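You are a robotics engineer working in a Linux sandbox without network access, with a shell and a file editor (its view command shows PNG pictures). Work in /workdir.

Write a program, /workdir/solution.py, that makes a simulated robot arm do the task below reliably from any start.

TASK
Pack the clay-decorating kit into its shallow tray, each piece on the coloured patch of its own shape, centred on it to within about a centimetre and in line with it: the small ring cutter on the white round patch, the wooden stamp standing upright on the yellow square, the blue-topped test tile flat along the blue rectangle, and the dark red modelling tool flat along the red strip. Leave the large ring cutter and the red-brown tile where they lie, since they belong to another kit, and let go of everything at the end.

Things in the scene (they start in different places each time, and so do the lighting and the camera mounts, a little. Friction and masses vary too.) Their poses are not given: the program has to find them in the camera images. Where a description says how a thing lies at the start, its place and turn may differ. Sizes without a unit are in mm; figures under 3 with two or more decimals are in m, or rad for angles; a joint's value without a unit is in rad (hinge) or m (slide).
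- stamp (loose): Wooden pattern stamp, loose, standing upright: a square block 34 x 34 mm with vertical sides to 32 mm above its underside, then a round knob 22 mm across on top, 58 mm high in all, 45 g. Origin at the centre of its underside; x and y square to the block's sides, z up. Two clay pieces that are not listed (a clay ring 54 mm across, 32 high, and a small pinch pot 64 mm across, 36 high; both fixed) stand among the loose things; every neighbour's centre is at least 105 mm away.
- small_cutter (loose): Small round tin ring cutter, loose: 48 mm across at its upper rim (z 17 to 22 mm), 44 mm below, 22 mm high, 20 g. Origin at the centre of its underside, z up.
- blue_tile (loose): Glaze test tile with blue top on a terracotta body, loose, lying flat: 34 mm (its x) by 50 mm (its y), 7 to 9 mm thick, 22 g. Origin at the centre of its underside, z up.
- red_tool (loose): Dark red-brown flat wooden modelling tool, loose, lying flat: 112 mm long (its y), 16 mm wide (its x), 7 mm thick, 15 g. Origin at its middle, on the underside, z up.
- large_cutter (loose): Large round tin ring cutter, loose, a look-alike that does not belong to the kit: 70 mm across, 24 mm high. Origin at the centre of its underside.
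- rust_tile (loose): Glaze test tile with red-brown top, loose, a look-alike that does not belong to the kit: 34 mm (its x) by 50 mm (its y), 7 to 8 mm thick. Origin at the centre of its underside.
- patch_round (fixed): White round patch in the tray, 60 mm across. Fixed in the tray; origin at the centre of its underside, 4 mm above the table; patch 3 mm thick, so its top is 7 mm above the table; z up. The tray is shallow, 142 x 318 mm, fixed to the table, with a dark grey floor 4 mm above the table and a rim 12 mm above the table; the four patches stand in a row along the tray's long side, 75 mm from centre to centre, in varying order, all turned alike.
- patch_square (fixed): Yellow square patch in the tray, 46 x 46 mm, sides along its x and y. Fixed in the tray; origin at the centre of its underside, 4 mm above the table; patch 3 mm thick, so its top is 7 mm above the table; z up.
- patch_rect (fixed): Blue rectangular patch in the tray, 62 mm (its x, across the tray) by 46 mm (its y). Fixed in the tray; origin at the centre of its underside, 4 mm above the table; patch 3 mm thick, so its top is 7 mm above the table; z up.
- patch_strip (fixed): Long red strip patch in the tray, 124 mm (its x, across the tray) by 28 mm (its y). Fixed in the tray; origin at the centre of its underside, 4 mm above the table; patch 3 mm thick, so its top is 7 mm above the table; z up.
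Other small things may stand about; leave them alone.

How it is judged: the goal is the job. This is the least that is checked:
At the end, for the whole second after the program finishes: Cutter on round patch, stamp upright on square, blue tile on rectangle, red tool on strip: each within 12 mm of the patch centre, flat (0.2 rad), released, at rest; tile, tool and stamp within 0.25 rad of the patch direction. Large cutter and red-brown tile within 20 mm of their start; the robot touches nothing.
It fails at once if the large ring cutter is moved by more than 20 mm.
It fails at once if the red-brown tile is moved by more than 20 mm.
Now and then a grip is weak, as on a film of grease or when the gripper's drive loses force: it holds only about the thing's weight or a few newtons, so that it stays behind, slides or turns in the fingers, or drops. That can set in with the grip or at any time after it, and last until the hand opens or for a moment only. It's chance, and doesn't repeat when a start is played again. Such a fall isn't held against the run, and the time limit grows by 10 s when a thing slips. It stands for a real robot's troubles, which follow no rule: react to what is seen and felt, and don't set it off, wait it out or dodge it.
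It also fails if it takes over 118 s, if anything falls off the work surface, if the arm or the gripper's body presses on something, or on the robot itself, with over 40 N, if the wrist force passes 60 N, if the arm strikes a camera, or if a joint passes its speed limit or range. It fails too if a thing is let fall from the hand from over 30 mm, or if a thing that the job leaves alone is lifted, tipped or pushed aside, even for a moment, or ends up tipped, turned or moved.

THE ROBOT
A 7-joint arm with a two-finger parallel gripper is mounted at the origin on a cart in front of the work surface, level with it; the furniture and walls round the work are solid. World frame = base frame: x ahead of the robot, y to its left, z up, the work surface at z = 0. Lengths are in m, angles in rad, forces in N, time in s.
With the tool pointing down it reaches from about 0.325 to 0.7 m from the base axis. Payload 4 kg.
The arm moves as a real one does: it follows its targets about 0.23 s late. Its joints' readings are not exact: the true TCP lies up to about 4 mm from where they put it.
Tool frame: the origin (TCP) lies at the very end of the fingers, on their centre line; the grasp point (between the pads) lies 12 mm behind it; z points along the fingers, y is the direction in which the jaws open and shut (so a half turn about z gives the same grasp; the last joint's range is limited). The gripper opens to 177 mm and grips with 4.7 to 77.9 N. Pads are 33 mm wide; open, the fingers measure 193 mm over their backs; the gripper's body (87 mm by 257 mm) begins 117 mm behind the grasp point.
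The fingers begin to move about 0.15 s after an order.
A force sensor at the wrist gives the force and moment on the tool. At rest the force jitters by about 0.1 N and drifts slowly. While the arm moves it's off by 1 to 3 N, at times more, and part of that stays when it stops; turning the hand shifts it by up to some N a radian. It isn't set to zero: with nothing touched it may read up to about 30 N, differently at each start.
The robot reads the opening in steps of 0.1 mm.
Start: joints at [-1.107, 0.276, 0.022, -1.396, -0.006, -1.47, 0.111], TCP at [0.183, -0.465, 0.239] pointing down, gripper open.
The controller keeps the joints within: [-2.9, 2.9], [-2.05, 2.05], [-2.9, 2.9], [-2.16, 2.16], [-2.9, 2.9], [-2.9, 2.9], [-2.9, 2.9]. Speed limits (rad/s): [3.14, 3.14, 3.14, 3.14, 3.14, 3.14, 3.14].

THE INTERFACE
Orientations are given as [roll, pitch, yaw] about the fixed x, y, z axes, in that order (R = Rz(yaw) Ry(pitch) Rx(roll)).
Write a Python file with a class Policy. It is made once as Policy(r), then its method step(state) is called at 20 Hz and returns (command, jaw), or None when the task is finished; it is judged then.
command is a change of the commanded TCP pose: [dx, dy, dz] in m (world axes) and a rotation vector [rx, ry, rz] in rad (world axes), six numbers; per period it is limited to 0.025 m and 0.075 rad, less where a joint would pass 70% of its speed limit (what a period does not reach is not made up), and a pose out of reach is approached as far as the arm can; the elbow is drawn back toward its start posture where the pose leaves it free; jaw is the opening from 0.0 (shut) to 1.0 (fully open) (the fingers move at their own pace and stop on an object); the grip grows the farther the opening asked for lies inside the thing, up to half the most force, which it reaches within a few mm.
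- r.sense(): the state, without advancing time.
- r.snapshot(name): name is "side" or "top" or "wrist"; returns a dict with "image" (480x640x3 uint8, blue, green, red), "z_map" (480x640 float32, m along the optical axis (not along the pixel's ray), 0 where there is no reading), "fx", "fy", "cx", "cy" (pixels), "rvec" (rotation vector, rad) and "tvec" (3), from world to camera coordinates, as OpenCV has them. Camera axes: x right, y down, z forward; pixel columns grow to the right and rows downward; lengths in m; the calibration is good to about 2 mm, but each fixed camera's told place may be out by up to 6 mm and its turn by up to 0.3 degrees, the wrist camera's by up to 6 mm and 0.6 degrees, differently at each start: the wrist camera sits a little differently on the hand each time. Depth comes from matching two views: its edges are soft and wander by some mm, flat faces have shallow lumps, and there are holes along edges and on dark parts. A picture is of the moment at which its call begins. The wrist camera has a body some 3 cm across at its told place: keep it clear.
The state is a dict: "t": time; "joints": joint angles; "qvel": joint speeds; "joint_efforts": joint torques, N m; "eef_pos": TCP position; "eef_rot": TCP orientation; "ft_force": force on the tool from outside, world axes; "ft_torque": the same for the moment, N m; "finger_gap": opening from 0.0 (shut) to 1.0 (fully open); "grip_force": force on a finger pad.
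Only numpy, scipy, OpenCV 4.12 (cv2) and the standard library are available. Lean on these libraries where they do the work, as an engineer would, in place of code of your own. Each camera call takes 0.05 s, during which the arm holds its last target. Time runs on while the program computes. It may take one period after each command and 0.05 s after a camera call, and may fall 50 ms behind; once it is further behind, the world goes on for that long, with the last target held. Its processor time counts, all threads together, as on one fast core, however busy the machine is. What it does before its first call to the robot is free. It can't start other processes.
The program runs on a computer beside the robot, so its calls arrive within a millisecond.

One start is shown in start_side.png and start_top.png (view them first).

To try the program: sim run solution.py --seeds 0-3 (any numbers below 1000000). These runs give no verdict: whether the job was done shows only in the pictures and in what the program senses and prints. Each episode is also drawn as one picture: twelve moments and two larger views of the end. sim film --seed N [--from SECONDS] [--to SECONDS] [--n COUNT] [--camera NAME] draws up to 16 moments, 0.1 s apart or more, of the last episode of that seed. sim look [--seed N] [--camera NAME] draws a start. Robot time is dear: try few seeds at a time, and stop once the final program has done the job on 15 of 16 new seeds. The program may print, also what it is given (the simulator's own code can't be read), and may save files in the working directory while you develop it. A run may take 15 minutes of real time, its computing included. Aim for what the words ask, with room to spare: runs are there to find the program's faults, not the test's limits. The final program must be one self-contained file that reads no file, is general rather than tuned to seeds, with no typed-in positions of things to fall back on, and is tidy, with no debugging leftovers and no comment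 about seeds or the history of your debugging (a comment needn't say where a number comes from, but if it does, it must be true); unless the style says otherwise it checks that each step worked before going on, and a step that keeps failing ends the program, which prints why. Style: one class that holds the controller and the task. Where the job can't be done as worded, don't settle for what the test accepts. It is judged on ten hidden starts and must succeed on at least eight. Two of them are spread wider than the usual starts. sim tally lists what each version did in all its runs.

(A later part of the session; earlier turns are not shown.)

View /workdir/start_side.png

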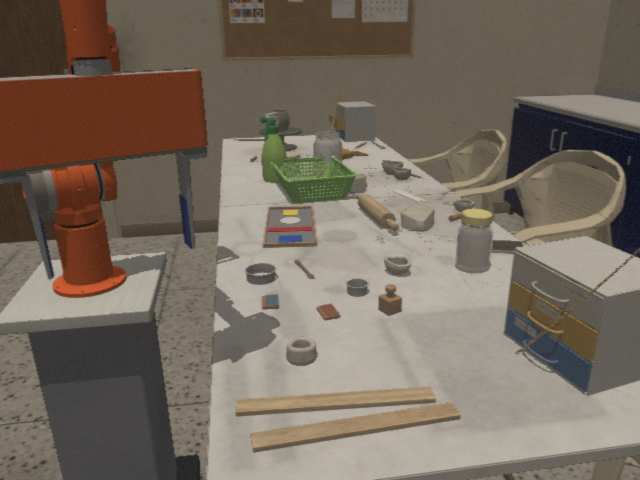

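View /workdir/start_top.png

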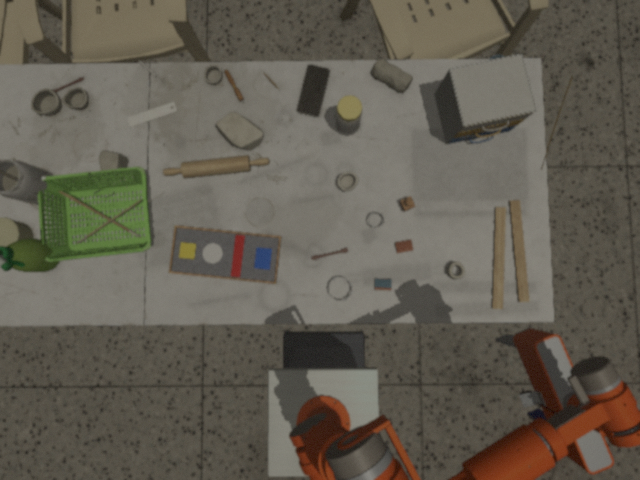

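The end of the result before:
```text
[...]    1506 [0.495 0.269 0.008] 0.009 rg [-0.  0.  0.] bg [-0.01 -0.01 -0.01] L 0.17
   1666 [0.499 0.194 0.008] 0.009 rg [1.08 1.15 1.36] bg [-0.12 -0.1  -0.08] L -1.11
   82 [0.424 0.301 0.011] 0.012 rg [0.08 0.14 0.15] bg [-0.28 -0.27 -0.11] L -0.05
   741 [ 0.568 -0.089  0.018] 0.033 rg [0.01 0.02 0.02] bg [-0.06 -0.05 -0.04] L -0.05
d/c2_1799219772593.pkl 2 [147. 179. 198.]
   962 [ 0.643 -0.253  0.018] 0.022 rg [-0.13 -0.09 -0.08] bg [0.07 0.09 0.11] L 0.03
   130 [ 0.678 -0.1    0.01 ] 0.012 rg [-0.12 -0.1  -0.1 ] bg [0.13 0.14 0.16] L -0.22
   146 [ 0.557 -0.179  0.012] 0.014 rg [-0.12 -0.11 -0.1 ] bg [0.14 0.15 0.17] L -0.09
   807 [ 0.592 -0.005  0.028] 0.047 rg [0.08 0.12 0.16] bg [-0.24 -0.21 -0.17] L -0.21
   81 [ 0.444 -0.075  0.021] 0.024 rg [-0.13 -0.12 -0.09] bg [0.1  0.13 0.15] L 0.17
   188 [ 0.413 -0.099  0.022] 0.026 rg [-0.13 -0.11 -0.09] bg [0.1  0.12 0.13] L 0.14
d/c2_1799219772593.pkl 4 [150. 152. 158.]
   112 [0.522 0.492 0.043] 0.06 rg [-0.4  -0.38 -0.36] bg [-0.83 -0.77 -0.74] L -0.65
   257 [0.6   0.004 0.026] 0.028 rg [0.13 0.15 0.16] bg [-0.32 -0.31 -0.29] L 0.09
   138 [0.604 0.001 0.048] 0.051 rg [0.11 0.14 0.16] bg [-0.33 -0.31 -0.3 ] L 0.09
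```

```bash
cd /workdir; cat > solution.py <<'E'
"""Pack the clay-decorating kit into its tray.

The wrist camera surveys the table for the tray, the pieces and the obstacles.
Each piece is then looked at closely, gripped from above, carried low round the
other things, set down by touch and looked at again.  A piece that is lost on
the way or ends up off its patch is found and fetched afresh.

Lengths are in m.  A hand pose is (x, y, z, yaw) with the fingers pointing down.
"""
from types import SimpleNamespace as Record

import cv2
import numpy as np
from scipy import ndimage
from scipy.spatial.transform import Rotation

# size: length, width; grip_z: fingertips above the underside (0: feel for the
# surface); symmetry: the turn after which the piece lies the same way again.
PIECES = {
    "tile": Record(size=(0.050, 0.034), height=0.009, grip_z=0.0, symmetry=np.pi),
    "tool": Record(size=(0.112, 0.016), height=0.007, grip_z=0.0, symmetry=np.pi),
    "cutter": Record(size=(0.048, 0.048), height=0.022, grip_z=0.009, symmetry=np.pi / 12),
    "stamp": Record(size=(0.034, 0.034), height=0.058, grip_z=0.016, symmetry=np.pi / 2),
}
PATCH_SIZES = {"tile": (0.062, 0.046), "tool": (0.124, 0.028),
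               "cutter": (0.060, 0.060), "stamp": (0.046, 0.046)}
TRAY_SIZE = (0.142, 0.318)
FLOOR_Z, PATCH_Z, RIM_Z = 0.004, 0.007, 0.012
STAMP_BLOCK = 0.032

DT = 0.05
MAX_GAP = 0.177
PAD_WIDTH, FINGER_THICKNESS = 0.033, 0.008
BODY_SIZE, BODY_Z = (0.087, 0.257), 0.129
MIN_REACH, MAX_REACH = 0.33, 0.71
MAX_TWIST = 2.3                  # hand yaw relative to the direction of the arm
TRAVEL_SPEED, CARRY_SPEED, LIFT_SPEED, TURN_RATE = 0.35, 0.22, 0.12, 1.25
CREEP_SPEED, FEEL_SPEED, TOUCH_FORCE = 0.014, 0.006, 2.0
Z_DOUBT = 0.005                  # how far a surface may lie from its expected height

SURVEY_RADIUS, SURVEY_Z, SURVEY_BEARINGS = 0.45, 0.25, (-0.65, -0.1, 0.5)
HOVER_Z, LOOK_GAP = 0.10, 0.11
CELL, GRID_ORIGIN, GRID_SHAPE = 0.002, np.array([0.15, -0.8]), (400, 800)

PLACE_TOLERANCE, TURN_TOLERANCE = 0.006, 0.12
MAX_TRIES = 5


class Policy:
    def __init__(self, r):
        self.r = r
        self.state = None
        self.pose = None                    # the hand pose aimed at
        self.sent_pos = self.sent_rot = None
        self.opening = MAX_GAP
        self.held_gap = None
        self.mount_error = np.zeros(3)      # of the wrist camera, in the tool frame
        self.cells = GRID_ORIGIN + CELL * np.moveaxis(np.indices(GRID_SHAPE), 0, -1)
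        self.heights = np.zeros(GRID_SHAPE, np.float32)   # top of whatever stands there
        self.support = np.zeros(GRID_SHAPE, np.float32)   # table and empty tray alone
        self.patches = {}
        self.tray_yaw = None
        self.pieces = {}                    # latest sighting of each piece
        self.script = self.run()

    def step(self, state):
        self.state = state
        try:
            return next(self.script), self.opening / MAX_GAP
        except StopIteration:
            return None
        except RuntimeError as reason:
            self.say(f"giving up: {reason}")
            return None

    def say(self, text):
        print(f"{self.state['t']:6.1f} s  {text}")

    # ---------------------------------------------------------------- the task

    def run(self):
        self.take_up_pose()
        self.pose = np.r_[self.state["eef_pos"], self.state["eef_rot"][2]]
        self.calibrate_camera()
        self.map_from_above()
        yield from self.survey()
        yield from self.locate_tray()
        for name in PIECES:
            yield from self.pack(name)
        for _ in range(MAX_TRIES):
            view = yield from self.look_at_tray()
            astray = [name for name in PIECES
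                      if not self.is_packed(self.find(view, name), slack=1.5)]
            if not astray:
                self.say("all four pieces are on their patches")
                return
            for name in astray:
                yield from self.pack(name)
        raise RuntimeError("the pieces do not stay on their patches")

    def survey(self):
        """Sweep the workspace, noting the pieces and the patches that show."""
        self.opening = MAX_GAP
        for bearing in SURVEY_BEARINGS:
            xy = SURVEY_RADIUS * self.direction(bearing)
            yield from self.travel(xy, SURVEY_Z, bearing)
            view = self.look()
            for name in PIECES:
                self.find(view, name)
            if self.tray_yaw is None:
                self.patches.update(self.find_patches(view))

    def look_at_tray(self):
        centre = np.mean(list(self.patches.values()), axis=0)
        yaw = self.bearing(centre) if self.tray_yaw is None else self.tray_yaw
        self.opening = MAX_GAP
        yield from self.travel(centre - 0.04 * self.direction(yaw), HOVER_Z + 0.04, yaw)
        return self.look()

    def locate_tray(self):
        """Measure the four patches from close by and model the empty tray."""
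        for _ in range(3):
            if not self.patches:
                break
            found = self.find_patches((yield from self.look_at_tray()))
            self.patches.update(found)
            if len(found) == len(PATCH_SIZES):
                self.model_tray()
                return
        raise RuntimeError("the tray's four patches were not found")

    def pack(self, name):
        for attempt in range(MAX_TRIES + 1):
            piece = yield from self.inspect(name)
            if self.is_packed(piece):
                self.say(f"{name} packed, {1000 * self.misfit(piece)[0]:.1f} mm "
                         f"and {self.misfit(piece)[1]:.2f} rad off")
                return
            if attempt == MAX_TRIES:
                raise RuntimeError(f"the {name} is not on its patch after {MAX_TRIES} tries")
            plan = self.plan_grasp(piece)
            fault = yield from self.pick(piece, plan)
            fault = fault or (yield from self.carry(piece, plan))
            if fault:
                self.say(f"{name}: {fault}")
            else:
                yield from self.set_down(piece, plan)
            yield from self.let_go(piece, plan)

    def inspect(self, name):
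        """Return a close, fresh sighting of the piece, searching for it if need be."""
        if name not in self.pieces or self.pieces[name].released:
            self.find(self.look(), name)
        for _ in range(3):
            if name not in self.pieces or self.pieces[name].released:
                self.say(f"searching for the {name}")
                yield from self.survey()
            if name not in self.pieces or self.pieces[name].released:
                break
            piece = self.pieces[name]
            if piece.fresh and np.linalg.norm(piece.xy - self.pose[:2]) < 0.02:
                return piece
            self.opening = LOOK_GAP
            yield from self.travel(piece.xy, HOVER_Z, self.plan_grasp(piece).yaw)
            piece.released = True
            self.find(self.look(), name)
            if not self.pieces[name].released:
                return self.pieces[name]
        raise RuntimeError(f"the {name} is nowhere to be seen lying the right way up")

    def misfit(self, piece):
        """Distance and turn of a piece from its place."""
        turn = self.wrap(piece.yaw - self.tray_yaw, PIECES[piece.name].symmetry)
        return (np.linalg.norm(piece.xy - self.patches[piece.name]),
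                0.0 if piece.name == "cutter" else abs(turn))

    def is_packed(self, piece, slack=1.0):
        if piece is None:
            return False
        distance, turn = self.misfit(piece)
        return (distance < slack * PLACE_TOLERANCE and turn < slack * TURN_TOLERANCE
                and abs(piece.base - PATCH_Z) < 0.005)

    # ---------------------------------------------------------------- handling

    def pick(self, piece, plan):
        """Grip the piece; return what went wrong, if anything."""
        spec = PIECES[piece.name]
        self.opening = plan.width + 2 * plan.margin
        yield from self.move([[*piece.xy, self.pose[2], plan.yaw]], CARRY_SPEED)
        yield from self.await_fingers()
        yield from self.move([[*piece.xy, plan.z + (0 if spec.grip_z else Z_DOUBT), plan.yaw]],
                             LIFT_SPEED)
        if not (yield from self.settle()):
            return "the hand did not get to the grasp pose"
        if not spec.grip_z:
            if not (yield from self.feel_down(plan.z - Z_DOUBT, FEEL_SPEED, back_off=0.001)):
                return "the fingertips found no surface"
            if self.pose[2] > plan.z + Z_DOUBT:
                return "the fingertips came down on something"
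        self.opening = max(plan.width - 0.008, 0.0) if piece.name != "tool" else 0.0
        yield from self.await_fingers()
        plan.tip_z = self.pose[2] - piece.base if spec.grip_z else 0.001
        self.held_gap = self.gap()
        if self.held_gap < self.opening + 0.003 or self.held_gap > plan.width + 0.004:
            return f"the fingers closed to {1000 * self.held_gap:.1f} mm"
        return None

    def carry(self, piece, plan):
        """Bring the gripped piece over its patch; return what went wrong, if anything."""
        self.heights = self.heights_without(piece)
        goal = self.patches[piece.name]
        via, z = self.plan_route(piece, plan, goal)
        lengths = np.linalg.norm([via - piece.xy, goal - via], axis=1)
        via_yaw = plan.yaw + (plan.place_yaw - plan.yaw) * lengths[0] / (lengths.sum() + 1e-9)
        yield from self.move([[*piece.xy, z, plan.yaw]], LIFT_SPEED, self.grip_lost)
        yield from self.wait(4)
        yield from self.move([[*via, z, via_yaw], [*goal, z, plan.place_yaw]],
                             CARRY_SPEED, self.grip_lost)
        arrived = yield from self.settle()
        if self.grip_lost():
            return "it slipped from the fingers"
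        if not arrived:
            self.say(f"{piece.name}: the hand stopped short of the patch")
        return None

    def set_down(self, piece, plan):
        """Lower the piece until it touches, allowing for its having slid in the fingers."""
        z = PATCH_Z + plan.tip_z
        gripped = min(PIECES[piece.name].height, STAMP_BLOCK) - plan.tip_z
        yield from self.move([[*self.pose[:2], z + gripped + 0.002, self.pose[3]]], LIFT_SPEED)
        yield from self.settle()
        touched = yield from self.feel_down(z - Z_DOUBT, FEEL_SPEED, creep_to=z + Z_DOUBT)
        if not touched:
            self.say(f"{piece.name}: no touch felt on setting it down")

    def let_go(self, piece, plan):
        """Open the fingers just clear of the piece and rise to look at it."""
        piece.released = True
        self.opening = max(plan.width, self.gap()) + 0.010
        yield from self.await_fingers()
        yield from self.move([[*self.pose[:2], max(self.pose[2], HOVER_Z), self.pose[3]]],
                             CARRY_SPEED)
        yield from self.wait(3)
        self.opening = LOOK_GAP
        yield from self.await_fingers()
        yield from self.settle()

    def gap(self):
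        return self.state["finger_gap"] * MAX_GAP

    def grip_lost(self):
        return self.gap() < max(self.held_gap - 0.005, self.opening + 0.001)

    # ---------------------------------------------------------------- planning

    def plan_grasp(self, piece):
        """Choose the hand's yaw at the piece and at its patch, and the finger opening."""
        spec = PIECES[piece.name]
        goal = self.patches[piece.name]
        heights = self.heights_without(piece)
        near = np.linalg.norm(self.cells - piece.xy, axis=-1) < 0.09
        things = self.cells[near & (heights > self.support + 0.004)]
        ground, ground_z = self.cells[near], self.support[near]
        tall = heights > BODY_Z - 0.02
        tall = self.cells[tall]

        step = min(spec.symmetry, np.pi / 2) if piece.name != "tool" else np.pi
        best, best_cost = None, np.inf
        for turn in np.arange(0, 2 * np.pi - 1e-6, step):
            yaw = self.bearing(piece.xy) + self.wrap(piece.yaw + turn - self.bearing(piece.xy))
            twist = abs(yaw - self.bearing(piece.xy))
            if twist > MAX_TWIST or self.clearance(tall, piece.xy, yaw, BODY_SIZE) < 0.015:
                continue
            lengthwise = piece.name == "tile" and abs(np.sin(turn)) > 0.5
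            width = spec.size[0 if lengthwise else 1]
            place_yaw = self.plan_place_yaw(yaw, self.tray_yaw + turn, spec.symmetry, goal, tall)
            if place_yaw is None:
                continue
            for margin in (0.008, 0.004):
                outline = (PAD_WIDTH, width + 2 * (margin + FINGER_THICKNESS))
                room = self.clearance(things, piece.xy, yaw, outline)
                under = self.box_distance(ground, piece.xy, yaw, outline) <= 0
                z = max(piece.base + spec.grip_z if spec.grip_z else 0.0,
                        ground_z[under].max() + (0.003 if spec.grip_z else 0.0))
                cost = (abs(yaw - self.pose[3]) + 0.5 * abs(place_yaw - yaw) + 0.5 * twist
                        + 400 * max(0.012 - room, 0) + 500 * (0.008 - margin)
                        + 1000 * z + 2 * lengthwise)
                if room > 0.002 and cost < best_cost:
                    best_cost = cost
                    best = Record(yaw=yaw, place_yaw=place_yaw, width=width, margin=margin, z=z)
        if best is None:
            raise RuntimeError(f"there is no room to grip the {piece.name}")
        return best

    def plan_place_yaw(self, yaw, aligned, symmetry, goal, tall):
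        """The most convenient yaw equivalent to `aligned` that has room at the patch."""
        bearing = self.bearing(goal)
        options = bearing + self.wrap(aligned + np.arange(0, 2 * np.pi, symmetry) - bearing)
        for option in sorted(options, key=lambda a: abs(a - yaw) + 0.8 * abs(a - bearing)):
            if (abs(option - bearing) < MAX_TWIST
                    and self.clearance(tall, goal, option, BODY_SIZE) > 0.015):
                return option
        return None

    def plan_route(self, piece, plan, goal):
        """Return a via point and a height for a low carry that passes over little."""
        spec = PIECES[piece.name]
        radius = max(spec.size[0], plan.width + 2 * FINGER_THICKNESS + 0.01) / 2 + 0.012
        below = self.spread(self.heights, radius)
        beside = self.spread(self.heights, np.hypot(*BODY_SIZE) / 2)
        vias = np.vstack([(piece.xy + goal) / 2, self.cells[::10, ::10].reshape(-1, 2)])
        reach = np.linalg.norm(vias, axis=1)
        usable = (reach > MIN_REACH + 0.03) & (reach < MAX_REACH - 0.04) & (vias[:, 0] > MIN_REACH)
        usable[0] = True
        vias = vias[usable]
        share = np.linspace(0, 1, 40)[:, None, None]
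        routes = np.vstack([piece.xy + share * (vias - piece.xy), vias + share * (goal - vias)])
        steps = np.linalg.norm(np.diff(routes, axis=0), axis=-1)
        cell = self.cell_of(routes)
        # Should the piece drop, the fingers pass over it rather than knock it down.
        lowest = max(PATCH_Z + spec.height + 0.002, RIM_Z + 0.02 + plan.tip_z, self.pose[2] + 0.02)
        z = np.maximum(below[cell] + 0.02 + plan.tip_z, beside[cell] - BODY_Z + 0.02)
        z = np.maximum(z.max(axis=0), lowest)
        over_things = (steps * (below[cell][1:] > 0.005)).sum(axis=0)
        too_near = np.linalg.norm(routes, axis=-1).min(axis=0) < MIN_REACH
        best = np.argmin(steps.sum(axis=0) + 1.5 * over_things + 5 * z + too_near)
        return vias[best], z[best]

    def heights_without(self, piece):
        outline = np.add(PIECES[piece.name].size, 0.014)
        if piece.name == "cutter":
            inside = np.linalg.norm(self.cells - piece.xy, axis=-1) < outline[0] / 2
        else:
            inside = self.box_distance(self.cells, piece.xy, piece.yaw, outline) <= 0
        return np.where(inside, self.support, self.heights)

    def clearance(self, points, centre, yaw, size):
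        return self.box_distance(points, centre, yaw, size).min(initial=1.0)

    # ---------------------------------------------------------------- motion

    def send(self, pose):
        """The command that takes the commanded pose to `pose`."""
        self.pose = np.array(pose, float)
        rot = Rotation.from_euler("xyz", [np.pi, 0, pose[3]])
        command = np.r_[self.pose[:3] - self.sent_pos, (rot * self.sent_rot.inv()).as_rotvec()]
        self.sent_pos, self.sent_rot = self.pose[:3].copy(), rot
        return command

    def take_up_pose(self):
        """Reckon from the resting arm's reading, so that the next command removes its error."""
        self.sent_pos = np.array(self.state["eef_pos"])
        self.sent_rot = Rotation.from_euler("xyz", self.state["eef_rot"])

    def move(self, waypoints, speed, stop=lambda: False):
        """Run through the waypoints on a smoothed path, breaking off when `stop()` holds."""
        points = np.vstack([self.pose, waypoints])
        legs = np.diff(points, axis=0)
        durations = np.maximum(np.linalg.norm(legs[:, :3], axis=1) / speed,
                               np.abs(legs[:, 3]) / TURN_RATE)
        times = np.r_[0, np.cumsum(durations + 1e-6)]
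        ticks = np.arange(-3 * DT, times[-1] + 4 * DT, DT)
        path = np.column_stack([np.interp(ticks, times, axis) for axis in points.T])
        window = np.hanning(9)[1:-1]
        for pose in ndimage.convolve1d(path, window / window.sum(), axis=0, mode="nearest")[1:]:
            if stop():
                return
            yield self.send(pose)

    def travel(self, xy, z, yaw):
        """Take the empty hand to a pose, passing over everything on the way."""
        reach = np.linalg.norm(xy)
        xy = xy * np.clip(reach, MIN_REACH, MAX_REACH) / reach
        line = self.cell_of(np.linspace(self.pose[:2], xy, 50))
        safe = self.spread(self.heights, np.hypot(*BODY_SIZE) / 2)[line].max() - BODY_Z + 0.03
        waypoints = [[*xy, max(z, safe), yaw]]
        if self.pose[2] < safe:
            waypoints.insert(0, [*self.pose[:2], safe, self.pose[3]])
        yield from self.move(waypoints, TRAVEL_SPEED)
        yield from self.await_fingers(ordered_now=False)
        if not (yield from self.settle()):
            raise RuntimeError(f"the hand cannot get to {np.round(self.pose, 3)}")

    def wait(self, periods):
        for _ in range(periods):
            yield np.zeros(6)

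    def settle(self):
        """Let the arm come to rest, correcting what error is left; tell whether it arrived."""
        for _ in range(3):
            yield from self.wait(4)
            for _ in range(20):
                before = self.state["eef_pos"]
                yield np.zeros(6)
                if (np.linalg.norm(self.state["eef_pos"] - before) < 0.0002
                        and np.abs(self.state["qvel"]).max() < 0.02):
                    break
            if (np.linalg.norm(self.state["eef_pos"] - self.pose[:3]) < 0.002
                    and abs(self.wrap(self.state["eef_rot"][2] - self.pose[3])) < 0.015):
                return True
            goal = self.pose
            self.take_up_pose()
            self.pose = np.r_[self.sent_pos,
                              goal[3] + self.wrap(self.state["eef_rot"][2] - goal[3])]
            yield from self.move([goal], LIFT_SPEED)
        return False

    def await_fingers(self, ordered_now=True):
        yield from self.wait(5 if ordered_now else 0)
        for _ in range(30):
            before = self.gap()
            yield np.zeros(6)
            if abs(self.gap() - before) < 0.0003:
                return

    def feel_down(self, lowest, speed, creep_to=np.inf, back_off=0.0):
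        """Sink until the wrist feels a touch and stop there; tell whether it did."""
        resting = self.state["ft_force"][2]
        lag = 0
        while lag < 8:
            x, y, z, yaw = self.pose
            if self.state["ft_force"][2] - resting > TOUCH_FORCE:
                yield self.send([x, y, self.state["eef_pos"][2] + back_off + 0.0003, yaw])
                yield from self.wait(8 if back_off else 2)
                return True
            lag += z <= lowest
            rate = CREEP_SPEED if z > creep_to else speed
            yield self.send([x, y, max(z - rate * DT, lowest), yaw])
        return False

    # ---------------------------------------------------------------- seeing

    def capture(self, camera):
        """A picture, its world points (NaN without depth) and the camera's place."""
        shot = self.r.snapshot(camera)
        depth = cv2.medianBlur(shot["z_map"], 3)
        depth[depth == 0] = np.nan
        v, u = np.indices(depth.shape, dtype=np.float32)
        rays = np.dstack([(u - shot["cx"]) / shot["fx"], (v - shot["cy"]) / shot["fy"],
                          np.ones_like(u)])
        to_camera = cv2.Rodrigues(np.asarray(shot["rvec"], float))[0]
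        eye = -to_camera.T @ shot["tvec"]
        points = (rays * depth[..., None]).reshape(-1, 3) @ to_camera + eye
        return shot["image"], points.reshape(rays.shape), eye

    def hand_frame(self):
        state = self.r.sense()
        return state["eef_pos"], Rotation.from_euler("xyz", state["eef_rot"]).as_matrix()

    def calibrate_camera(self):
        """Find the wrist camera's sideways error from where it sees the open pads."""
        tcp, axes = self.hand_frame()
        points = (self.capture("wrist")[1].reshape(-1, 3) - tcp) @ axes
        points = points[(np.abs(points[:, 2] + 0.03) < 0.015) & (np.abs(points[:, 0]) < 0.035)]
        errors = []
        for side in (-1, 1):
            x, y = points[:, 0], points[:, 1] - side * self.gap() / 2
            face = (np.abs(x) < 0.007) & (np.abs(y) < 0.015)
            if face.sum() < 50:
                raise RuntimeError("the wrist camera does not see the finger pads")
            dy = np.median(y[face])
            errors.append([np.percentile(x[np.abs(y - dy) < 0.001], [2, 98]).mean(), dy, 0])
        self.mount_error = np.mean(errors, axis=0)

    def map_from_above(self):
        """Enter the tall things that the top camera sees, leaving out the robot itself."""
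        points = self.capture("top")[1].reshape(-1, 3)
        points = points[points[:, 2] > 0.08]
        tcp = self.state["eef_pos"][:2]
        arm = (np.linalg.norm(tcp), 0.0)
        points = points[self.box_distance(points[:, :2], tcp / 2, self.bearing(tcp), arm) > 0.2]
        self.heights = ndimage.maximum_filter(self.rasterise(points), 3).clip(0)

    def look(self):
        """A wrist picture, levelled on the table top, which also refreshes the height map."""
        tcp, axes = self.hand_frame()
        image, points, eye = self.capture("wrist")
        points, eye = (p - axes @ self.mount_error - tcp for p in (points, eye))
        in_hand = np.abs(points @ axes[:, 0]) < 0.07
        in_hand &= (points @ axes[:, 2] < 0.015) & (np.abs(points @ axes[:, 1]) < 0.14)
        valid = np.isfinite(points[..., 2]) & ~ndimage.maximum_filter(in_hand, 13)

        sample = points[valid][::29]
        sample = sample[np.abs(sample[:, 2] + tcp[2]) < 0.02]
        if len(sample) < 200:
            raise RuntimeError("the wrist camera does not see the table")
        slope_x, slope_y, level = self.fit_plane(sample)
        levelling = Rotation.from_rotvec([-slope_y, slope_x, 0]).as_matrix()
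        points, eye = (p @ levelling.T + [tcp[0], tcp[1], -level] for p in (points, eye))
        points[~valid] = 0
        z = points[..., 2]

        colour = image.astype(np.float32) + 4
        colour = np.log(colour / np.median(colour[valid & (np.abs(z) < 0.002)][::7], axis=0))
        seen = self.rasterise(points[valid])
        seen = np.where(seen > -1, seen, ndimage.maximum_filter(seen, 3))
        self.heights = np.where(seen > -1, seen.clip(0), self.heights)
        for piece in self.pieces.values():
            piece.fresh = False
        return Record(points=points, z=z, eye=eye, valid=valid, heights=seen,
                      rim=~ndimage.minimum_filter(ndimage.binary_closing(valid, iterations=2), 7),
                      raised=np.where(valid, z - self.support[self.cell_of(points[..., :2])], -1),
                      red=colour[..., 2] - colour[..., 1], blue=colour[..., 0] - colour[..., 1],
                      light=colour[..., 1])

    @staticmethod
    def fit_plane(points):
        """(a, b, c) of the nearly level plane z = a x + b y + c that holds the most points."""
        design, z = np.c_[points[:, :2], np.ones(len(points))], points[:, 2]
        trios = np.random.default_rng(0).integers(len(points), size=(80, 3))
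        planes = (np.linalg.pinv(design[trios]) @ z[trios][..., None])[..., 0]
        plane = planes[np.argmax((np.abs(planes @ design.T - z) < 0.001).sum(axis=1))]
        for _ in range(3):
            close = np.abs(design @ plane - z) < 0.0012
            plane = np.linalg.lstsq(design[close], z[close], rcond=None)[0]
        return plane

    @staticmethod
    def blobs(view, mask, least=60):
        """The connected parts of a mask that are not cut off by the hand or the picture's edge."""
        mask = cv2.morphologyEx((mask & view.valid).astype(np.uint8), cv2.MORPH_OPEN,
                                np.ones((3, 3), np.uint8))
        count, labels, stats, _ = cv2.connectedComponentsWithStats(mask)
        for label in range(1, count):
            if stats[label, cv2.CC_STAT_AREA] >= least:
                blob = labels == label
                if (blob & view.rim).sum() < 5:
                    yield blob

    @staticmethod
    def outline(view, mask, z):
        """Centre, (length, width) and direction of the pixels, taken to lie at height z."""
        rays = view.points[mask] - view.eye
        xy = view.eye[:2] + rays[:, :2] * ((z - view.eye[2]) / rays[:, 2:])
        centre, size, degrees = cv2.minAreaRect((1000 * xy).astype(np.float32))
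        yaw = np.radians(degrees + 90 * (size[0] < size[1]))
        return np.array(centre) / 1000, np.sort(size)[::-1] / 1000, yaw

    def find_patches(self, view):
        plain = np.hypot(view.red, view.blue) < 0.15
        colours = {"tool": view.red > 0.55,
                   "tile": (view.blue > 0.22) & (view.red < -0.2),
                   "stamp": (view.blue < -0.5) & (np.abs(view.red) < 0.2),
                   "cutter": plain & (view.light > -0.15)}
        found = {}
        for name, colour in colours.items():
            if name == "cutter":
                colour = self.lighter_than_floor(view, plain)
            for blob in self.blobs(view, colour & (view.z > 0.002) & (view.z < 0.012), 300):
                centre, size, _ = self.outline(view, blob, PATCH_Z)
                if (np.abs(size - PATCH_SIZES[name]).max() < 0.007
                        and abs(np.median(view.z[blob]) - PATCH_Z) < 0.0025):
                    found[name] = centre
        return found

    @staticmethod
    def lighter_than_floor(view, plain):
        """The white patch, told by its height where a shadow darkens it."""
        height = cv2.blur(view.z, (3, 3))
        return plain & ((view.light > -0.15) | (height > (FLOOR_Z + PATCH_Z) / 2 + 0.0003))

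    def model_tray(self):
        centres = np.array(list(self.patches.values()))
        middle = centres.mean(axis=0)
        across = np.linalg.svd(centres - middle)[2][1]
        self.tray_yaw = self.bearing(middle) + self.wrap(
            self.bearing(across) - self.bearing(middle), np.pi)
        # Raised parts are drawn a little large, as the edges of depth pictures wander.
        self.support[self.box_distance(self.cells, middle, self.tray_yaw, TRAY_SIZE) < 0.004] = RIM_Z
        floor = np.subtract(TRAY_SIZE, 0.020)
        floor = self.box_distance(self.cells, middle, self.tray_yaw, floor) <= 0
        self.support[floor] = FLOOR_Z
        for name, centre in self.patches.items():
            patch = self.box_distance(self.cells, centre, self.tray_yaw, PATCH_SIZES[name]) < 0.003
            self.support[patch & floor] = PATCH_Z

    def find(self, view, name):
        """Look for a piece in a view; note and return the sighting, or None."""
        finder = {"tile": self.find_tile, "tool": self.find_tool,
                  "cutter": self.find_cutter, "stamp": self.find_stamp}[name]
        for xy, yaw, top in finder(view):
            if np.linalg.norm(xy) < MAX_REACH + 0.03:
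                self.pieces[name] = Record(name=name, xy=xy, yaw=yaw, fresh=True, released=False,
                                           base=max(top - PIECES[name].height, 0.0))
                return self.pieces[name]
        return None

    def find_tile(self, view):
        glaze = (view.red < -0.08) & (view.red > -0.4) & (np.abs(view.blue - 0.08) < 0.17)
        body = (view.red > 0.1) & (view.red < 0.7)
        for blob in self.blobs(view, glaze & (view.raised > 0.002), 150):
            top = np.median(view.z[blob])
            centre, size, yaw = self.outline(view, blob, top)
            if np.abs(size - (0.048, 0.027)).max() > 0.009 or top > 0.05:
                continue
            # The glaze leaves a strip of the body bare along one side.
            around = self.box_distance(view.points[..., :2], centre, yaw, (size[0], 0.050)) <= 0
            whole = around & (glaze | body) & (np.abs(view.z - top) < 0.004) & (view.raised > 0.002)
            yield self.outline(view, whole | blob, top)[0], yaw, top

    def find_tool(self, view):
        brown = (view.red > 0.09) & (view.red < 0.65) & (view.blue > -1.1 * view.red)
        for blob in self.blobs(view, brown & (view.raised > 0.0012) & (view.z < 0.05)):
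            centre, size, _ = self.outline(view, blob, np.median(view.z[blob]))
            if abs(size[0] - 0.110) < 0.012 and size[1] < 0.024:
                xy = view.points[blob][:, :2]
                axis = np.linalg.eigh(np.cov(xy.T))[1][:, 1]
                mean = xy.mean(axis=0)
                waist = np.linalg.norm(xy - centre, axis=1) < 0.015
                yield (mean + axis * (axis @ (centre - mean)), self.bearing(axis),
                       np.percentile(view.z[blob][waist], 80))

    def find_stamp(self, view):
        wood = (view.red > 0.05) & (view.red - view.blue > 0.2)
        for blob in self.blobs(view, wood & (view.z > 0.02) & (view.z < 0.1), 200):
            top = np.percentile(view.z[blob], 95)
            shoulder = top - PIECES["stamp"].height + STAMP_BLOCK
            face = blob & (np.abs(view.z - shoulder) < 0.004)
            if top > 0.05 and face.sum() > 60:
                centre, size, yaw = self.outline(view, face, shoulder)
                if np.abs(size - 0.035).max() < 0.008:
                    yield centre, yaw, top

    def find_cutter(self, view):
        """The thin, low ring of the right size, by matching a ring to the height map."""
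        raised = view.heights - self.support
        radii = CELL * np.hypot(*np.mgrid[-15:16, -15:16])

        def share(mask, kernel):
            return cv2.filter2D(mask.astype(np.float32), -1, kernel / kernel.sum())

        ring = np.abs(radii - 0.0225) < 0.0012
        wall = ndimage.maximum_filter(raised > 0.009, 3)
        too_tall = view.heights - self.spread(self.support, 0.02) > 0.026
        score = (share(wall, ring) - 2 * share(raised > 0.009, radii < 0.016)
                 - 2 * share(too_tall, ring))
        peak = np.unravel_index(np.argmax(score), GRID_SHAPE)
        if score[peak] < 0.8:
            return
        centre = self.cells[peak]
        points = view.points[view.raised > 0.009]
        points = points[np.linalg.norm(points[:, :2] - centre, axis=1) < 0.031]
        top = np.percentile(points[:, 2], 90)
        xy = points[points[:, 2] > top - 0.007, :2] - centre
        fit = np.linalg.lstsq(np.c_[2 * xy, np.ones(len(xy))], (xy ** 2).sum(axis=1), rcond=None)[0]
        if abs(np.sqrt(fit[2] + fit[:2] @ fit[:2]) - 0.023) < 0.003:
            yield centre + fit[:2], 0.0, top + 0.001

    # ---------------------------------------------------------------- geometry

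    def rasterise(self, points):
        """The highest of the points in each cell of the map, -1 where there is none."""
        grid = np.full(GRID_SHAPE, -1, np.float32)
        np.maximum.at(grid, self.cell_of(points[:, :2]), points[:, 2].astype(np.float32))
        grid[[0, -1]] = grid[:, [0, -1]] = -1
        return grid

    @staticmethod
    def cell_of(xy):
        index = np.rint((xy - GRID_ORIGIN) / CELL).astype(int)
        return index[..., 0].clip(0, GRID_SHAPE[0] - 1), index[..., 1].clip(0, GRID_SHAPE[1] - 1)

    @staticmethod
    def spread(grid, radius):
        """The highest value within `radius` of each cell, worked out on a coarser grid."""
        coarse = grid.reshape(GRID_SHAPE[0] // 4, 4, -1, 4).max(axis=(1, 3))
        size = 2 * round(radius / (4 * CELL)) + 1
        coarse = cv2.dilate(coarse, cv2.getStructuringElement(cv2.MORPH_ELLIPSE, (size, size)))
        return coarse.repeat(4, axis=0).repeat(4, axis=1)

    @staticmethod
    def box_distance(points, centre, yaw, size):
        """Distance of points from a rectangle whose first side lies along yaw; 0 inside."""
        c, s = np.cos(yaw), np.sin(yaw)
        x, y = points[..., 0] - centre[0], points[..., 1] - centre[1]
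        return np.hypot((np.abs(c * x + s * y) - size[0] / 2).clip(0),
                        (np.abs(c * y - s * x) - size[1] / 2).clip(0))

    @staticmethod
    def wrap(angle, period=2 * np.pi):
        return (angle + period / 2) % period - period / 2

    @staticmethod
    def bearing(xy):
        return np.arctan2(xy[1], xy[0])

    @staticmethod
    def direction(angle):
        return np.array([np.cos(angle), np.sin(angle)])
E
cat > off.py <<'E'
import pickle,glob,time,numpy as np,sys
from solution import *
class R:
    def sense(s): return s.st
    def snapshot(s,n): return s.c
for f in sorted(glob.glob('d/c[12]_*')):
    sn,_=pickle.load(open(f,'rb'));r=R();p=Policy(r);print(f)
    _,r.st,r.c=sn[1];p.state=r.st;p.calibrate_camera();print(np.round(p.mount_error*1000,1))
    _,r.st,r.c=sn[0];p.map_from_above()
    for _,r.st,r.c in sn[2:]:
        t=time.process_time();v=p.look();t1=time.process_time()
        o={n:p.find(v,n) for n in PIECES};t2=time.process_time();pa=p.find_patches(v)
        print(' %.2f %.2f %.2f'%(t1-t,t2-t1,time.process_time()-t2),np.round(r.st['eef_pos'],2),' | '.join('%s %.1f %.1f %.2f b%.1f'%(n,*(q.xy*1000),p.wrap(q.yaw,PIECES[n].symmetry),q.base*1000) for n,q in o.items() if q),{k:np.round(x*1000,1).tolist() for k,x in pa.items()})
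E
OMP_NUM_THREADS=1 OPENBLAS_NUM_THREADS=1 python3 off.py
```

```text
d/c1_1799219563522.pkl
[-1.4 -3.8  0. ]
 0.04 0.05 0.01 [ 0.38 -0.25  0.22] tile 591.2 -5.0 0.90 b0.0 | tool 542.6 -48.7 -0.59 b0.0 | cutter 593.8 -269.2 0.00 b0.0 | stamp 453.8 -210.3 0.53 b0.0 {}
 0.05 0.04 0.01 [ 0.5 -0.2  0.2] tile 593.3 -5.6 0.90 b0.0 | tool 544.2 -49.6 -0.60 b0.0 | cutter 594.1 -270.9 0.00 b0.0 | stamp 455.4 -211.1 0.57 b0.0 {}
 0.05 0.04 0.01 [ 0.38 -0.1   0.2 ] tile 592.6 -3.3 0.91 b0.0 | tool 544.3 -47.8 -0.59 b0.0 | cutter 595.3 -269.5 0.00 b0.0 | stamp 456.9 -209.7 0.51 b0.0 {}
 0.04 0.04 0.01 [ 0.45 -0.15  0.09] tile 592.3 -4.3 0.90 b0.0 | tool 543.8 -48.4 -0.59 b0.0 | cutter 594.6 -269.3 0.00 b0.0 {}
 0.04 0.04 0.01 [ 0.45 -0.15  0.09] tile 592.3 -4.3 0.90 b0.0 | tool 544.3 -49.0 -0.59 b0.0 | stamp 457.1 -212.6 0.54 b0.0 {}
 0.04 0.04 0.01 [ 0.45 -0.15  0.09] cutter 595.8 -268.1 0.00 b0.0 | stamp 456.1 -210.1 0.52 b0.0 {}
 0.04 0.04 0.01 [0.42 0.26 0.2 ] tile 596.8 -0.2 0.90 b0.0 | tool 549.0 -45.3 -0.60 b0.0 {'tool': [575.6, 396.6], 'tile': [610.7, 251.5], 'stamp': [593.0, 324.2], 'cutter': [628.0, 178.6]}
 0.04 0.03 0.01 [0.47 0.26 0.09]  {'tool': [575.0, 396.2], 'tile': [610.2, 251.3], 'stamp': [592.5, 323.8], 'cutter': [627.7, 179.1]}
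 0.04 0.03 0.01 [0.58 0.42 0.1 ]  {'tile': [612.3, 250.4], 'stamp': [594.9, 323.1], 'cutter': [629.8, 177.3]}
 0.04 0.03 0.01 [0.33 0.03 0.1 ]  {}
d/c1_1799219564046.pkl
[-2.2  1.6  0. ]
 0.04 0.04 0.01 [ 0.38 -0.25  0.22] cutter 449.3 -287.9 0.00 b0.0 {}
 0.05 0.04 0.01 [ 0.5 -0.2  0.2] tile 706.5 -87.1 -0.41 b0.0 | tool 644.3 -309.8 -0.27 b0.0 | cutter 449.4 -289.0 0.00 b0.0 | stamp 639.2 -229.8 0.76 b0.0 {'stamp': [428.0, 157.3]}
 0.04 0.04 0.01 [ 0.38 -0.1   0.2 ] cutter 451.5 -289.3 0.00 b0.0 {'stamp': [428.4, 158.5], 'cutter': [445.5, 232.0]}
 0.05 0.04 0.01 [ 0.45 -0.15  0.09] cutter 450.4 -289.0 0.00 b0.0 {}
 0.04 0.04 0.01 [ 0.45 -0.15  0.09]  {}
 0.05 0.04 0.01 [ 0.45 -0.15  0.09] tile 706.1 -85.3 -0.40 b0.0 | tool 644.9 -307.2 -0.27 b0.0 | cutter 452.3 -286.9 0.00 b0.0 | stamp 639.3 -227.4 -0.76 b0.0 {}
 0.04 0.03 0.01 [0.42 0.26 0.2 ]  {'tool': [466.8, 305.4], 'tile': [483.9, 378.4], 'stamp': [432.9, 159.7], 'cutter': [449.9, 233.2]}
 0.04 0.03 0.01 [0.47 0.26 0.09]  {'tile': [483.2, 377.9]}
 0.04 0.04 0.01 [0.58 0.42 0.1 ]  {}
 0.05 0.04 0.01 [0.33 0.03 0.1 ]  {'tool': [463.2, 305.4], 'stamp': [429.6, 159.6], 'cutter': [446.4, 233.0]}
d/c1_1799219566087.pkl
[-3.1  1.2  0. ]
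 0.06 0.05 0.01 [ 0.38 -0.25  0.22] tile 388.1 -212.0 1.22 b0.0 | tool 443.7 -321.5 -0.49 b0.0 | cutter 453.9 5.3 0.00 b0.0 | stamp 560.1 -248.8 0.07 b0.0 {}
 0.05 0.04 0.01 [ 0.5 -0.2  0.2] tile 389.4 -211.7 1.21 b0.0 | tool 445.1 -321.2 -0.49 b0.0 | stamp 561.0 -248.6 0.13 b0.0 {'tool': [410.5, 182.2]}
 0.05 0.04 0.01 [ 0.38 -0.1   0.2 ] tile 388.2 -210.0 1.21 b0.0 | tool 444.0 -320.0 -0.48 b0.0 | cutter 455.8 4.9 0.00 b0.0 | stamp 559.6 -249.3 0.12 b0.0 {'tool': [409.8, 182.9], 'cutter': [424.0, 257.0]}
 0.05 0.04 0.01 [ 0.45 -0.15  0.09] tool 444.9 -320.0 -0.49 b0.0 | cutter 454.3 5.2 0.00 b0.0 | stamp 561.2 -249.2 0.22 b0.0 {}
 0.04 0.04 0.01 [ 0.45 -0.15  0.09] cutter 456.3 4.1 0.00 b0.0 {}
 0.04 0.04 0.01 [ 0.45 -0.15  0.09] tile 389.2 -209.8 1.21 b0.0 | tool 444.8 -319.2 -0.48 b0.0 | stamp 560.3 -247.3 0.17 b0.0 {}
 0.05 0.04 0.01 [0.42 0.26 0.2 ] cutter 457.2 6.0 0.00 b0.0 {'tool': [411.9, 186.4], 'tile': [455.9, 405.3], 'stamp': [441.2, 332.3], 'cutter': [426.5, 259.8]}
 0.04 0.04 0.01 [0.47 0.26 0.09]  {'tile': [455.5, 405.1]}
 0.05 0.04 0.01 [0.58 0.42 0.1 ]  {}
 0.05 0.04 0.01 [0.33 0.03 0.1 ] cutter 455.6 5.6 0.00 b0.0 {'tool': [409.7, 184.4], 'cutter': [423.9, 258.4]}
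d/c2_1799219772113.pkl
[0.5 0.2 0. ]
 0.05 0.05 0.01 [ 0.37 -0.26  0.25] tile 482.1 -152.2 -0.82 b0.0 | tool 581.7 -318.0 0.65 b0.0 | cutter 487.9 -243.4 0.00 b0.0 {}
 0.05 0.05 0.01 [ 0.45 -0.02  0.25] tile 486.0 -151.0 -0.81 b0.0 | tool 584.2 -317.5 0.65 b0.0 | cutter 489.5 -246.1 0.00 b0.0 {'tool': [497.0, 192.8], 'stamp': [489.3, 342.5], 'cutter': [493.0, 268.8]}
 0.05 0.04 0.01 [0.39 0.21 0.25] stamp 698.0 13.6 0.65 b0.0 {'tool': [499.0, 194.6], 'tile': [487.6, 418.6], 'stamp': [491.5, 344.1], 'cutter': [495.5, 269.6]}
 0.05 0.04 0.01 [0.34 0.06 0.1 ] tile 485.9 -148.4 -0.81 b0.0 {'cutter': [492.5, 269.9]}
d/c2_1799219772593.pkl
[1.9 0.2 0. ]
 0.05 0.05 0.01 [ 0.37 -0.26  0.25] tile 555.8 -378.0 -1.53 b0.0 | tool 353.5 -349.4 -0.96 b0.0 | cutter 663.6 -105.7 0.00 b0.0 | stamp 595.4 2.0 -0.09 b0.0 {}
 0.05 0.05 0.01 [ 0.45 -0.02  0.25] tile 560.0 -377.6 -1.54 b0.0 | cutter 666.8 -108.6 0.00 b0.0 | stamp 597.7 -0.4 -0.05 b0.0 {'tile': [473.3, 358.5], 'stamp': [458.7, 284.1]}
 0.05 0.04 0.01 [0.39 0.21 0.25] stamp 601.5 -2.1 0.05 b0.0 {'tool': [447.7, 212.3], 'tile': [476.7, 359.3], 'stamp': [462.1, 285.8], 'cutter': [432.7, 139.4]}
 0.05 0.04 0.01 [0.34 0.06 0.1 ]  {'tool': [444.5, 212.8], 'stamp': [458.8, 286.4], 'cutter': [430.6, 139.9]}
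```

```bash
cd /workdir; cat > ed.py <<'E'
import re
s=open('solution.py').read()
def sub(a,b):
    global s
    assert s.count(a)==1,(s.count(a),a)
    s=s.replace(a,b)
def between(a,b,new):
    global s
    i=s.index(a);j=s.index(b,i);s=s[:i]+new+s[j:]
def save(): open('solution.py','w').write(s)
E
cat > e1.py <<'E'
from ed import *
sub("MIN_REACH, MAX_REACH = 0.33, 0.71","MIN_REACH, MAX_REACH = 0.33, 0.76")
sub("SURVEY_RADIUS, SURVEY_Z, SURVEY_BEARINGS = 0.45, 0.25, (-0.65, -0.1, 0.5)",
"""SURVEY_Z = 0.27                  # viewpoints below are (reach, bearing) from the base
SURVEY = ((0.50, -0.7), (0.50, -0.15), (0.49, 0.45))
WIDER_SURVEY = ((0.58, 0.7), (0.58, 0.15), (0.58, -0.4), (0.42, -0.85), (0.40, -0.35), (0.40, 0.3))""")
sub("TRAY_SIZE = (0.142, 0.318)","TRAY_SIZE, PATCH_PITCH = (0.142, 0.318), 0.075")
between("        yield from self.survey()\n        yield from self.locate_tray()","    def misfit",'''        for reach, bearing in SURVEY:
            yield from self.survey_from(reach * self.direction(bearing), bearing)
        yield from self.locate_tray()
        unconfirmed = list(PIECES)
        for _ in range(MAX_TRIES):
            handled = False
            for name in unconfirmed:
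                handled |= yield from self.pack(name)
            if handled:
                view = yield from self.look_at_tray()
                unconfirmed = [name for name in PIECES if not self.is_packed(self.find(view, name))]
            if not (handled and unconfirmed):
                self.say("all four pieces are on their patches")
                return
        raise RuntimeError("the pieces do not stay on their patches")

    def survey_from(self, xy, yaw):
        """Look down from high up, noting the pieces and the patches that show."""
        self.opening = MAX_GAP
        yield from self.travel(xy, SURVEY_Z, yaw)
        view = self.look()
        for name in PIECES:
            self.find(view, name)
        if self.tray_yaw is None:
            self.patches.update(self.find_patches(view))

    def look_at_tray(self, z=HOVER_Z + 0.04):
        centre = np.mean(list(self.patches.values()), axis=0)
        yaw = self.across_row(self.patches)
        self.opening = MAX_GAP
        yield from self.travel(centre - 0.07 * self.direction(yaw), z, yaw)
        return self.look()

    def locate_tray(self):
        """Measure the patches from close by and model the empty tray."""
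        for reach, bearing in WIDER_SURVEY:
            if len(self.patches) < 2:
                yield from self.survey_from(reach * self.direction(bearing), bearing)
        for z in (HOVER_Z + 0.04, HOVER_Z + 0.09, SURVEY_Z):
            if len(self.patches) >= 2:
                found = self.find_patches((yield from self.look_at_tray(z)))
                self.patches.update(found)
                if len(found) == 3 and self.model_tray():
                    return
        raise RuntimeError("the tray's four patches were not found")

    def pack(self, name):
        """Get a piece onto its patch; tell whether it had to be handled."""
        for attempt in range(MAX_TRIES + 1):
            piece = yield from self.inspect(name)
            if self.is_packed(piece):
                distance, turn = self.misfit(piece)
                self.say(f"{name} packed, {1000 * distance:.1f} mm and {turn:.2f} rad off")
                return attempt > 0
            if attempt == MAX_TRIES:
                raise RuntimeError(f"the {name} is not on its patch after {MAX_TRIES} tries")
            plan = self.plan_grasp(piece)
            fault = yield from self.pick(piece, plan)
            fault = fault or (yield from self.carry(piece, plan))
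            fault = fault or (yield from self.set_down(piece, plan))
            if fault:
                self.say(f"{name}: {fault}")
            yield from self.let_go(piece, plan)

    def inspect(self, name):
        """Return a sighting of the piece from just above it, searching for it if need be."""
        piece = self.find(self.look(), name)
        if piece and np.linalg.norm(self.pose[:3] - [*piece.xy, HOVER_Z]) < 0.025:
            return piece
        viewpoints = [(np.linalg.norm(self.pose[:2]), self.bearing(self.pose))]
        viewpoints += SURVEY + WIDER_SURVEY
        while name in self.pieces or viewpoints:
            if name in self.pieces:
                piece = self.pieces.pop(name)
                self.opening = LOOK_GAP
                yield from self.travel(piece.xy, HOVER_Z, self.plan_grasp(piece).yaw)
                piece = self.find(self.look(), name)
                if piece:
                    return piece
            else:
                self.say(f"searching for the {name}")
                reach, bearing = viewpoints.pop(0)
                yield from self.survey_from(reach * self.direction(bearing), bearing)
        raise RuntimeError(f"the {name} is nowhere to be seen lying the right way up")

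''')
sub("def is_packed(self, piece, slack=1.0)","def is_packed(self, piece)")
sub("distance < slack * PLACE_TOLERANCE and turn < slack * TURN_TOLERANCE","distance < PLACE_TOLERANCE and turn < TURN_TOLERANCE")
sub('''        if not touched:
            self.say(f"{piece.name}: no touch felt on setting it down")
''','''        return None if touched else "no touch was felt on setting it down"
''')
sub("        piece.released = True\n        self.opening = max(plan","        del self.pieces[piece.name]\n        self.opening = max(plan")
sub("""        for piece in self.pieces.values():
            piece.fresh = False
""","")
sub(""",
                      light=colour[..., 1])""",")")
sub("""yaw=yaw, fresh=True, released=False,""","yaw=yaw,")
sub("np.linalg.norm(xy) < MAX_REACH + 0.03","np.linalg.norm(xy) < MAX_REACH")
sub("reach < MAX_REACH - 0.04","reach < MAX_REACH - 0.08")
between("    def find_patches","        # Raised parts",'''    def find_patches(self, view):
        """The centres of the three coloured patches, as far as they show."""
        colours = {"tool": view.red > 0.55,
                   "tile": (view.blue > 0.22) & (view.red < -0.2),
                   "stamp": (view.blue < -0.5) & (np.abs(view.red) < 0.25)}
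        found = {}
        for name, colour in colours.items():
            for blob in self.blobs(view, colour & (view.z > 0.002) & (view.z < 0.013), 300):
                centre, size, _ = self.outline(view, blob, PATCH_Z)
                if (np.abs(size - PATCH_SIZES[name]).max() < 0.007
                        and abs(np.median(view.z[blob]) - PATCH_Z) < 0.003):
                    found[name] = centre
        return found

    def across_row(self, patches):
        """The direction across the row of patches that points away from the robot."""
        centres = np.array(list(patches.values()))
        middle = centres.mean(axis=0)
        across = self.bearing(np.linalg.svd(centres - middle)[2][1])
        return self.bearing(middle) + self.wrap(across - self.bearing(middle), np.pi)

    def model_tray(self):
        """Add the white patch, the remaining place in the row at a patch's height, and the rim."""
        def unevenness(place):
            disc = np.linalg.norm(self.cells - place, axis=-1) < 0.022
            return np.abs(self.heights[disc] - PATCH_Z).mean()

        coloured = np.array(list(self.patches.values()))
        yaw = self.across_row(self.patches)
        pitch = PATCH_PITCH * self.direction(yaw + np.pi / 2)
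        places = [place for place in np.vstack([coloured + pitch, coloured - pitch])
                  if np.linalg.norm(coloured - place, axis=1).min() > PATCH_PITCH / 2]
        white = min(places, key=unevenness)
        if unevenness(white) > 0.003:
            return False
        self.patches["cutter"], self.tray_yaw = white, yaw
        middle = np.mean(list(self.patches.values()), axis=0)
''')
sub("            self.support[patch & floor] = PATCH_Z\n","            self.support[patch & floor] = PATCH_Z\n        return True\n")
save()
E
python3 e1.py
cat > hook.py <<'E'

import pickle, time
Base=Policy
class Policy(Base):
    def __init__(s,r):
        s.log=[];s.sn=[];Base.__init__(s,r)
    def capture(s,cam):
        real=s.r;st=real.sense();shot=real.snapshot(cam);s.sn.append((cam,st,shot))
        s.r=Record(snapshot=lambda c:shot)
        try: return Base.capture(s,cam)
        finally: s.r=real
    def step(s,st):
        c=Base.step(s,st)
        s.log.append((st,s.pose.copy(),s.opening))
        if c is None:
            f='d/r_%d.pkl'%(time.time()*1000);print(f)
            pickle.dump((s.sn,s.log),open(f,'wb'))
        return c
    def pick(s,piece,plan):
        s.say('pick %s %s yaw %.2f base %.1f plan %s'%(piece.name,np.round(piece.xy,3),piece.yaw,piece.base*1e3,{k:round(float(v),3) for k,v in vars(plan).items()}))
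        f=yield from Base.pick(s,piece,plan)
        s.say('  gap %.1f force %.1f z %.1f'%(s.gap()*1e3,s.state['grip_force'],s.state['eef_pos'][2]*1e3));return f
    def set_down(s,piece,plan):
        s.say('  over patch gap %.1f force %.1f z %.1f'%(s.gap()*1e3,s.state['grip_force'],s.state['eef_pos'][2]*1e3))
        f=yield from Base.set_down(s,piece,plan)
        s.say('  down z %.1f expected %.1f'%(s.state['eef_pos'][2]*1e3,(plan.tip_z+PATCH_Z)*1e3));return f
E
cat solution.py hook.py > dev.py; sim run dev.py --seeds 0-2
```

```text
seed 0: ran (49.13 s, 0.47 s of it while the program computed)
  peaks (forces smoothed over 0.04 s; joint_speed as a share of its limit): {'wrist_N': 8.94, 'joint_speed': 0.49}
  printed:
      14.3 s  pick tile [ 0.709 -0.088] yaw 2.73 base 0.0 plan {'yaw': -0.407, 'place_yaw': -0.228, 'width': 0.034, 'margin': 0.008, 'z': 0.0}
      18.9 s    gap 33.6 force 39.6 z -2.4
      22.9 s    over patch gap 33.6 force 38.9 z 33.6
      25.9 s    down z 4.9 expected 8.0
      28.1 s  tile packed, 1.1 mm and 0.00 rad off
      31.9 s  pick tool [ 0.643 -0.311] yaw 2.88 base 0.0 plan {'yaw': -0.265, 'place_yaw': -0.228, 'width': 0.016, 'margin': 0.008, 'z': 0.0}
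      36.6 s    gap 13.5 force 39.1 z -2.4
      42.1 s    over patch gap 13.5 force 38.9 z 79.1
      45.3 s    down z 5.0 expected 8.0
      47.6 s  tool packed, 1.6 mm and 0.00 rad off
      47.6 s  giving up: there is no room to grip the cutter
    d/r_1799220073029.pkl
seed 1: ran (45.99 s, 0.44 s of it while the program computed)
  peaks (forces smoothed over 0.04 s; joint_speed as a share of its limit): {'wrist_N': 13.1, 'joint_speed': 0.42}
  printed:
      13.8 s  pick tile [ 0.596 -0.005] yaw 0.89 base 0.0 plan {'yaw': 0.891, 'place_yaw': 0.238, 'width': 0.034, 'margin': 0.008, 'z': 0.0}
      18.2 s    gap 33.6 force 39.0 z -2.0
      21.7 s    over patch gap 33.6 force 38.9 z 32.0
      24.8 s    down z 4.7 expected 8.0
      27.0 s  tile packed, 1.4 mm and 0.00 rad off
      29.6 s  pick tool [ 0.546 -0.049] yaw 2.55 base 0.0 plan {'yaw': -0.593, 'place_yaw': 0.238, 'width': 0.016, 'margin': 0.008, 'z': 0.0}
      34.1 s    gap 13.5 force 39.3 z -2.0
      39.0 s    over patch gap 13.5 force 38.9 z 33.8
      42.2 s    down z 4.7 expected 8.0
      44.5 s  tool packed, 0.7 mm and 0.00 rad off
      44.5 s  giving up: there is no room to grip the cutter
    d/r_1799220067973.pkl
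seed 2: ran (63.14 s, 0.59 s of it while the program computed)
  peaks (forces smoothed over 0.04 s; joint_speed as a share of its limit): {'wrist_N': 9.16, 'joint_speed': 0.61}
  printed:
      14.4 s  pick tile [ 0.388 -0.211] yaw 1.21 base 0.0 plan {'yaw': 1.214, 'place_yaw': -0.196, 'width': 0.034, 'margin': 0.008, 'z': 0.0}
      18.8 s    gap 33.6 force 40.1 z -1.6
      23.4 s    over patch gap 33.6 force 38.9 z 44.0
      26.4 s    down z 4.9 expected 8.0
      28.7 s  tile packed, 1.4 mm and 0.00 rad off
      32.5 s  pick tool [ 0.444 -0.321] yaw 2.66 base 0.0 plan {'yaw': -0.485, 'place_yaw': -0.196, 'width': 0.016, 'margin': 0.008, 'z': 0.0}
      37.0 s    gap 13.5 force 40.1 z -2.0
      41.9 s    over patch gap 13.5 force 38.9 z 56.6
      45.6 s    down z 5.4 expected 8.0
      47.9 s  tool packed, 0.5 mm and 0.01 rad off
      50.9 s  pick cutter [0.457 0.004] yaw 0.00 base 0.0 plan {'yaw': 1.571, 'place_yaw': 1.375, 'width': 0.048, 'margin': 0.008, 'z': 0.009}
      53.7 s    gap 43.8 force 38.9 z 8.8
      56.8 s    over patch gap 43.8 force 39.0 z 43.7
      59.5 s    down z 15.6 expected 16.0
      61.6 s  cutter packed, 0.5 mm and 0.00 rad off
      61.6 s  giving up: there is no room to grip the stamp
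    d/r_1799220087825.pkl
seed 0 drawn, picture: /workdir/pics/film_14_0.png
seed 1 drawn, picture: /workdir/pics/film_14_1.png
seed 2 drawn, picture: /workdir/pics/film_14_2.png
3 run
```

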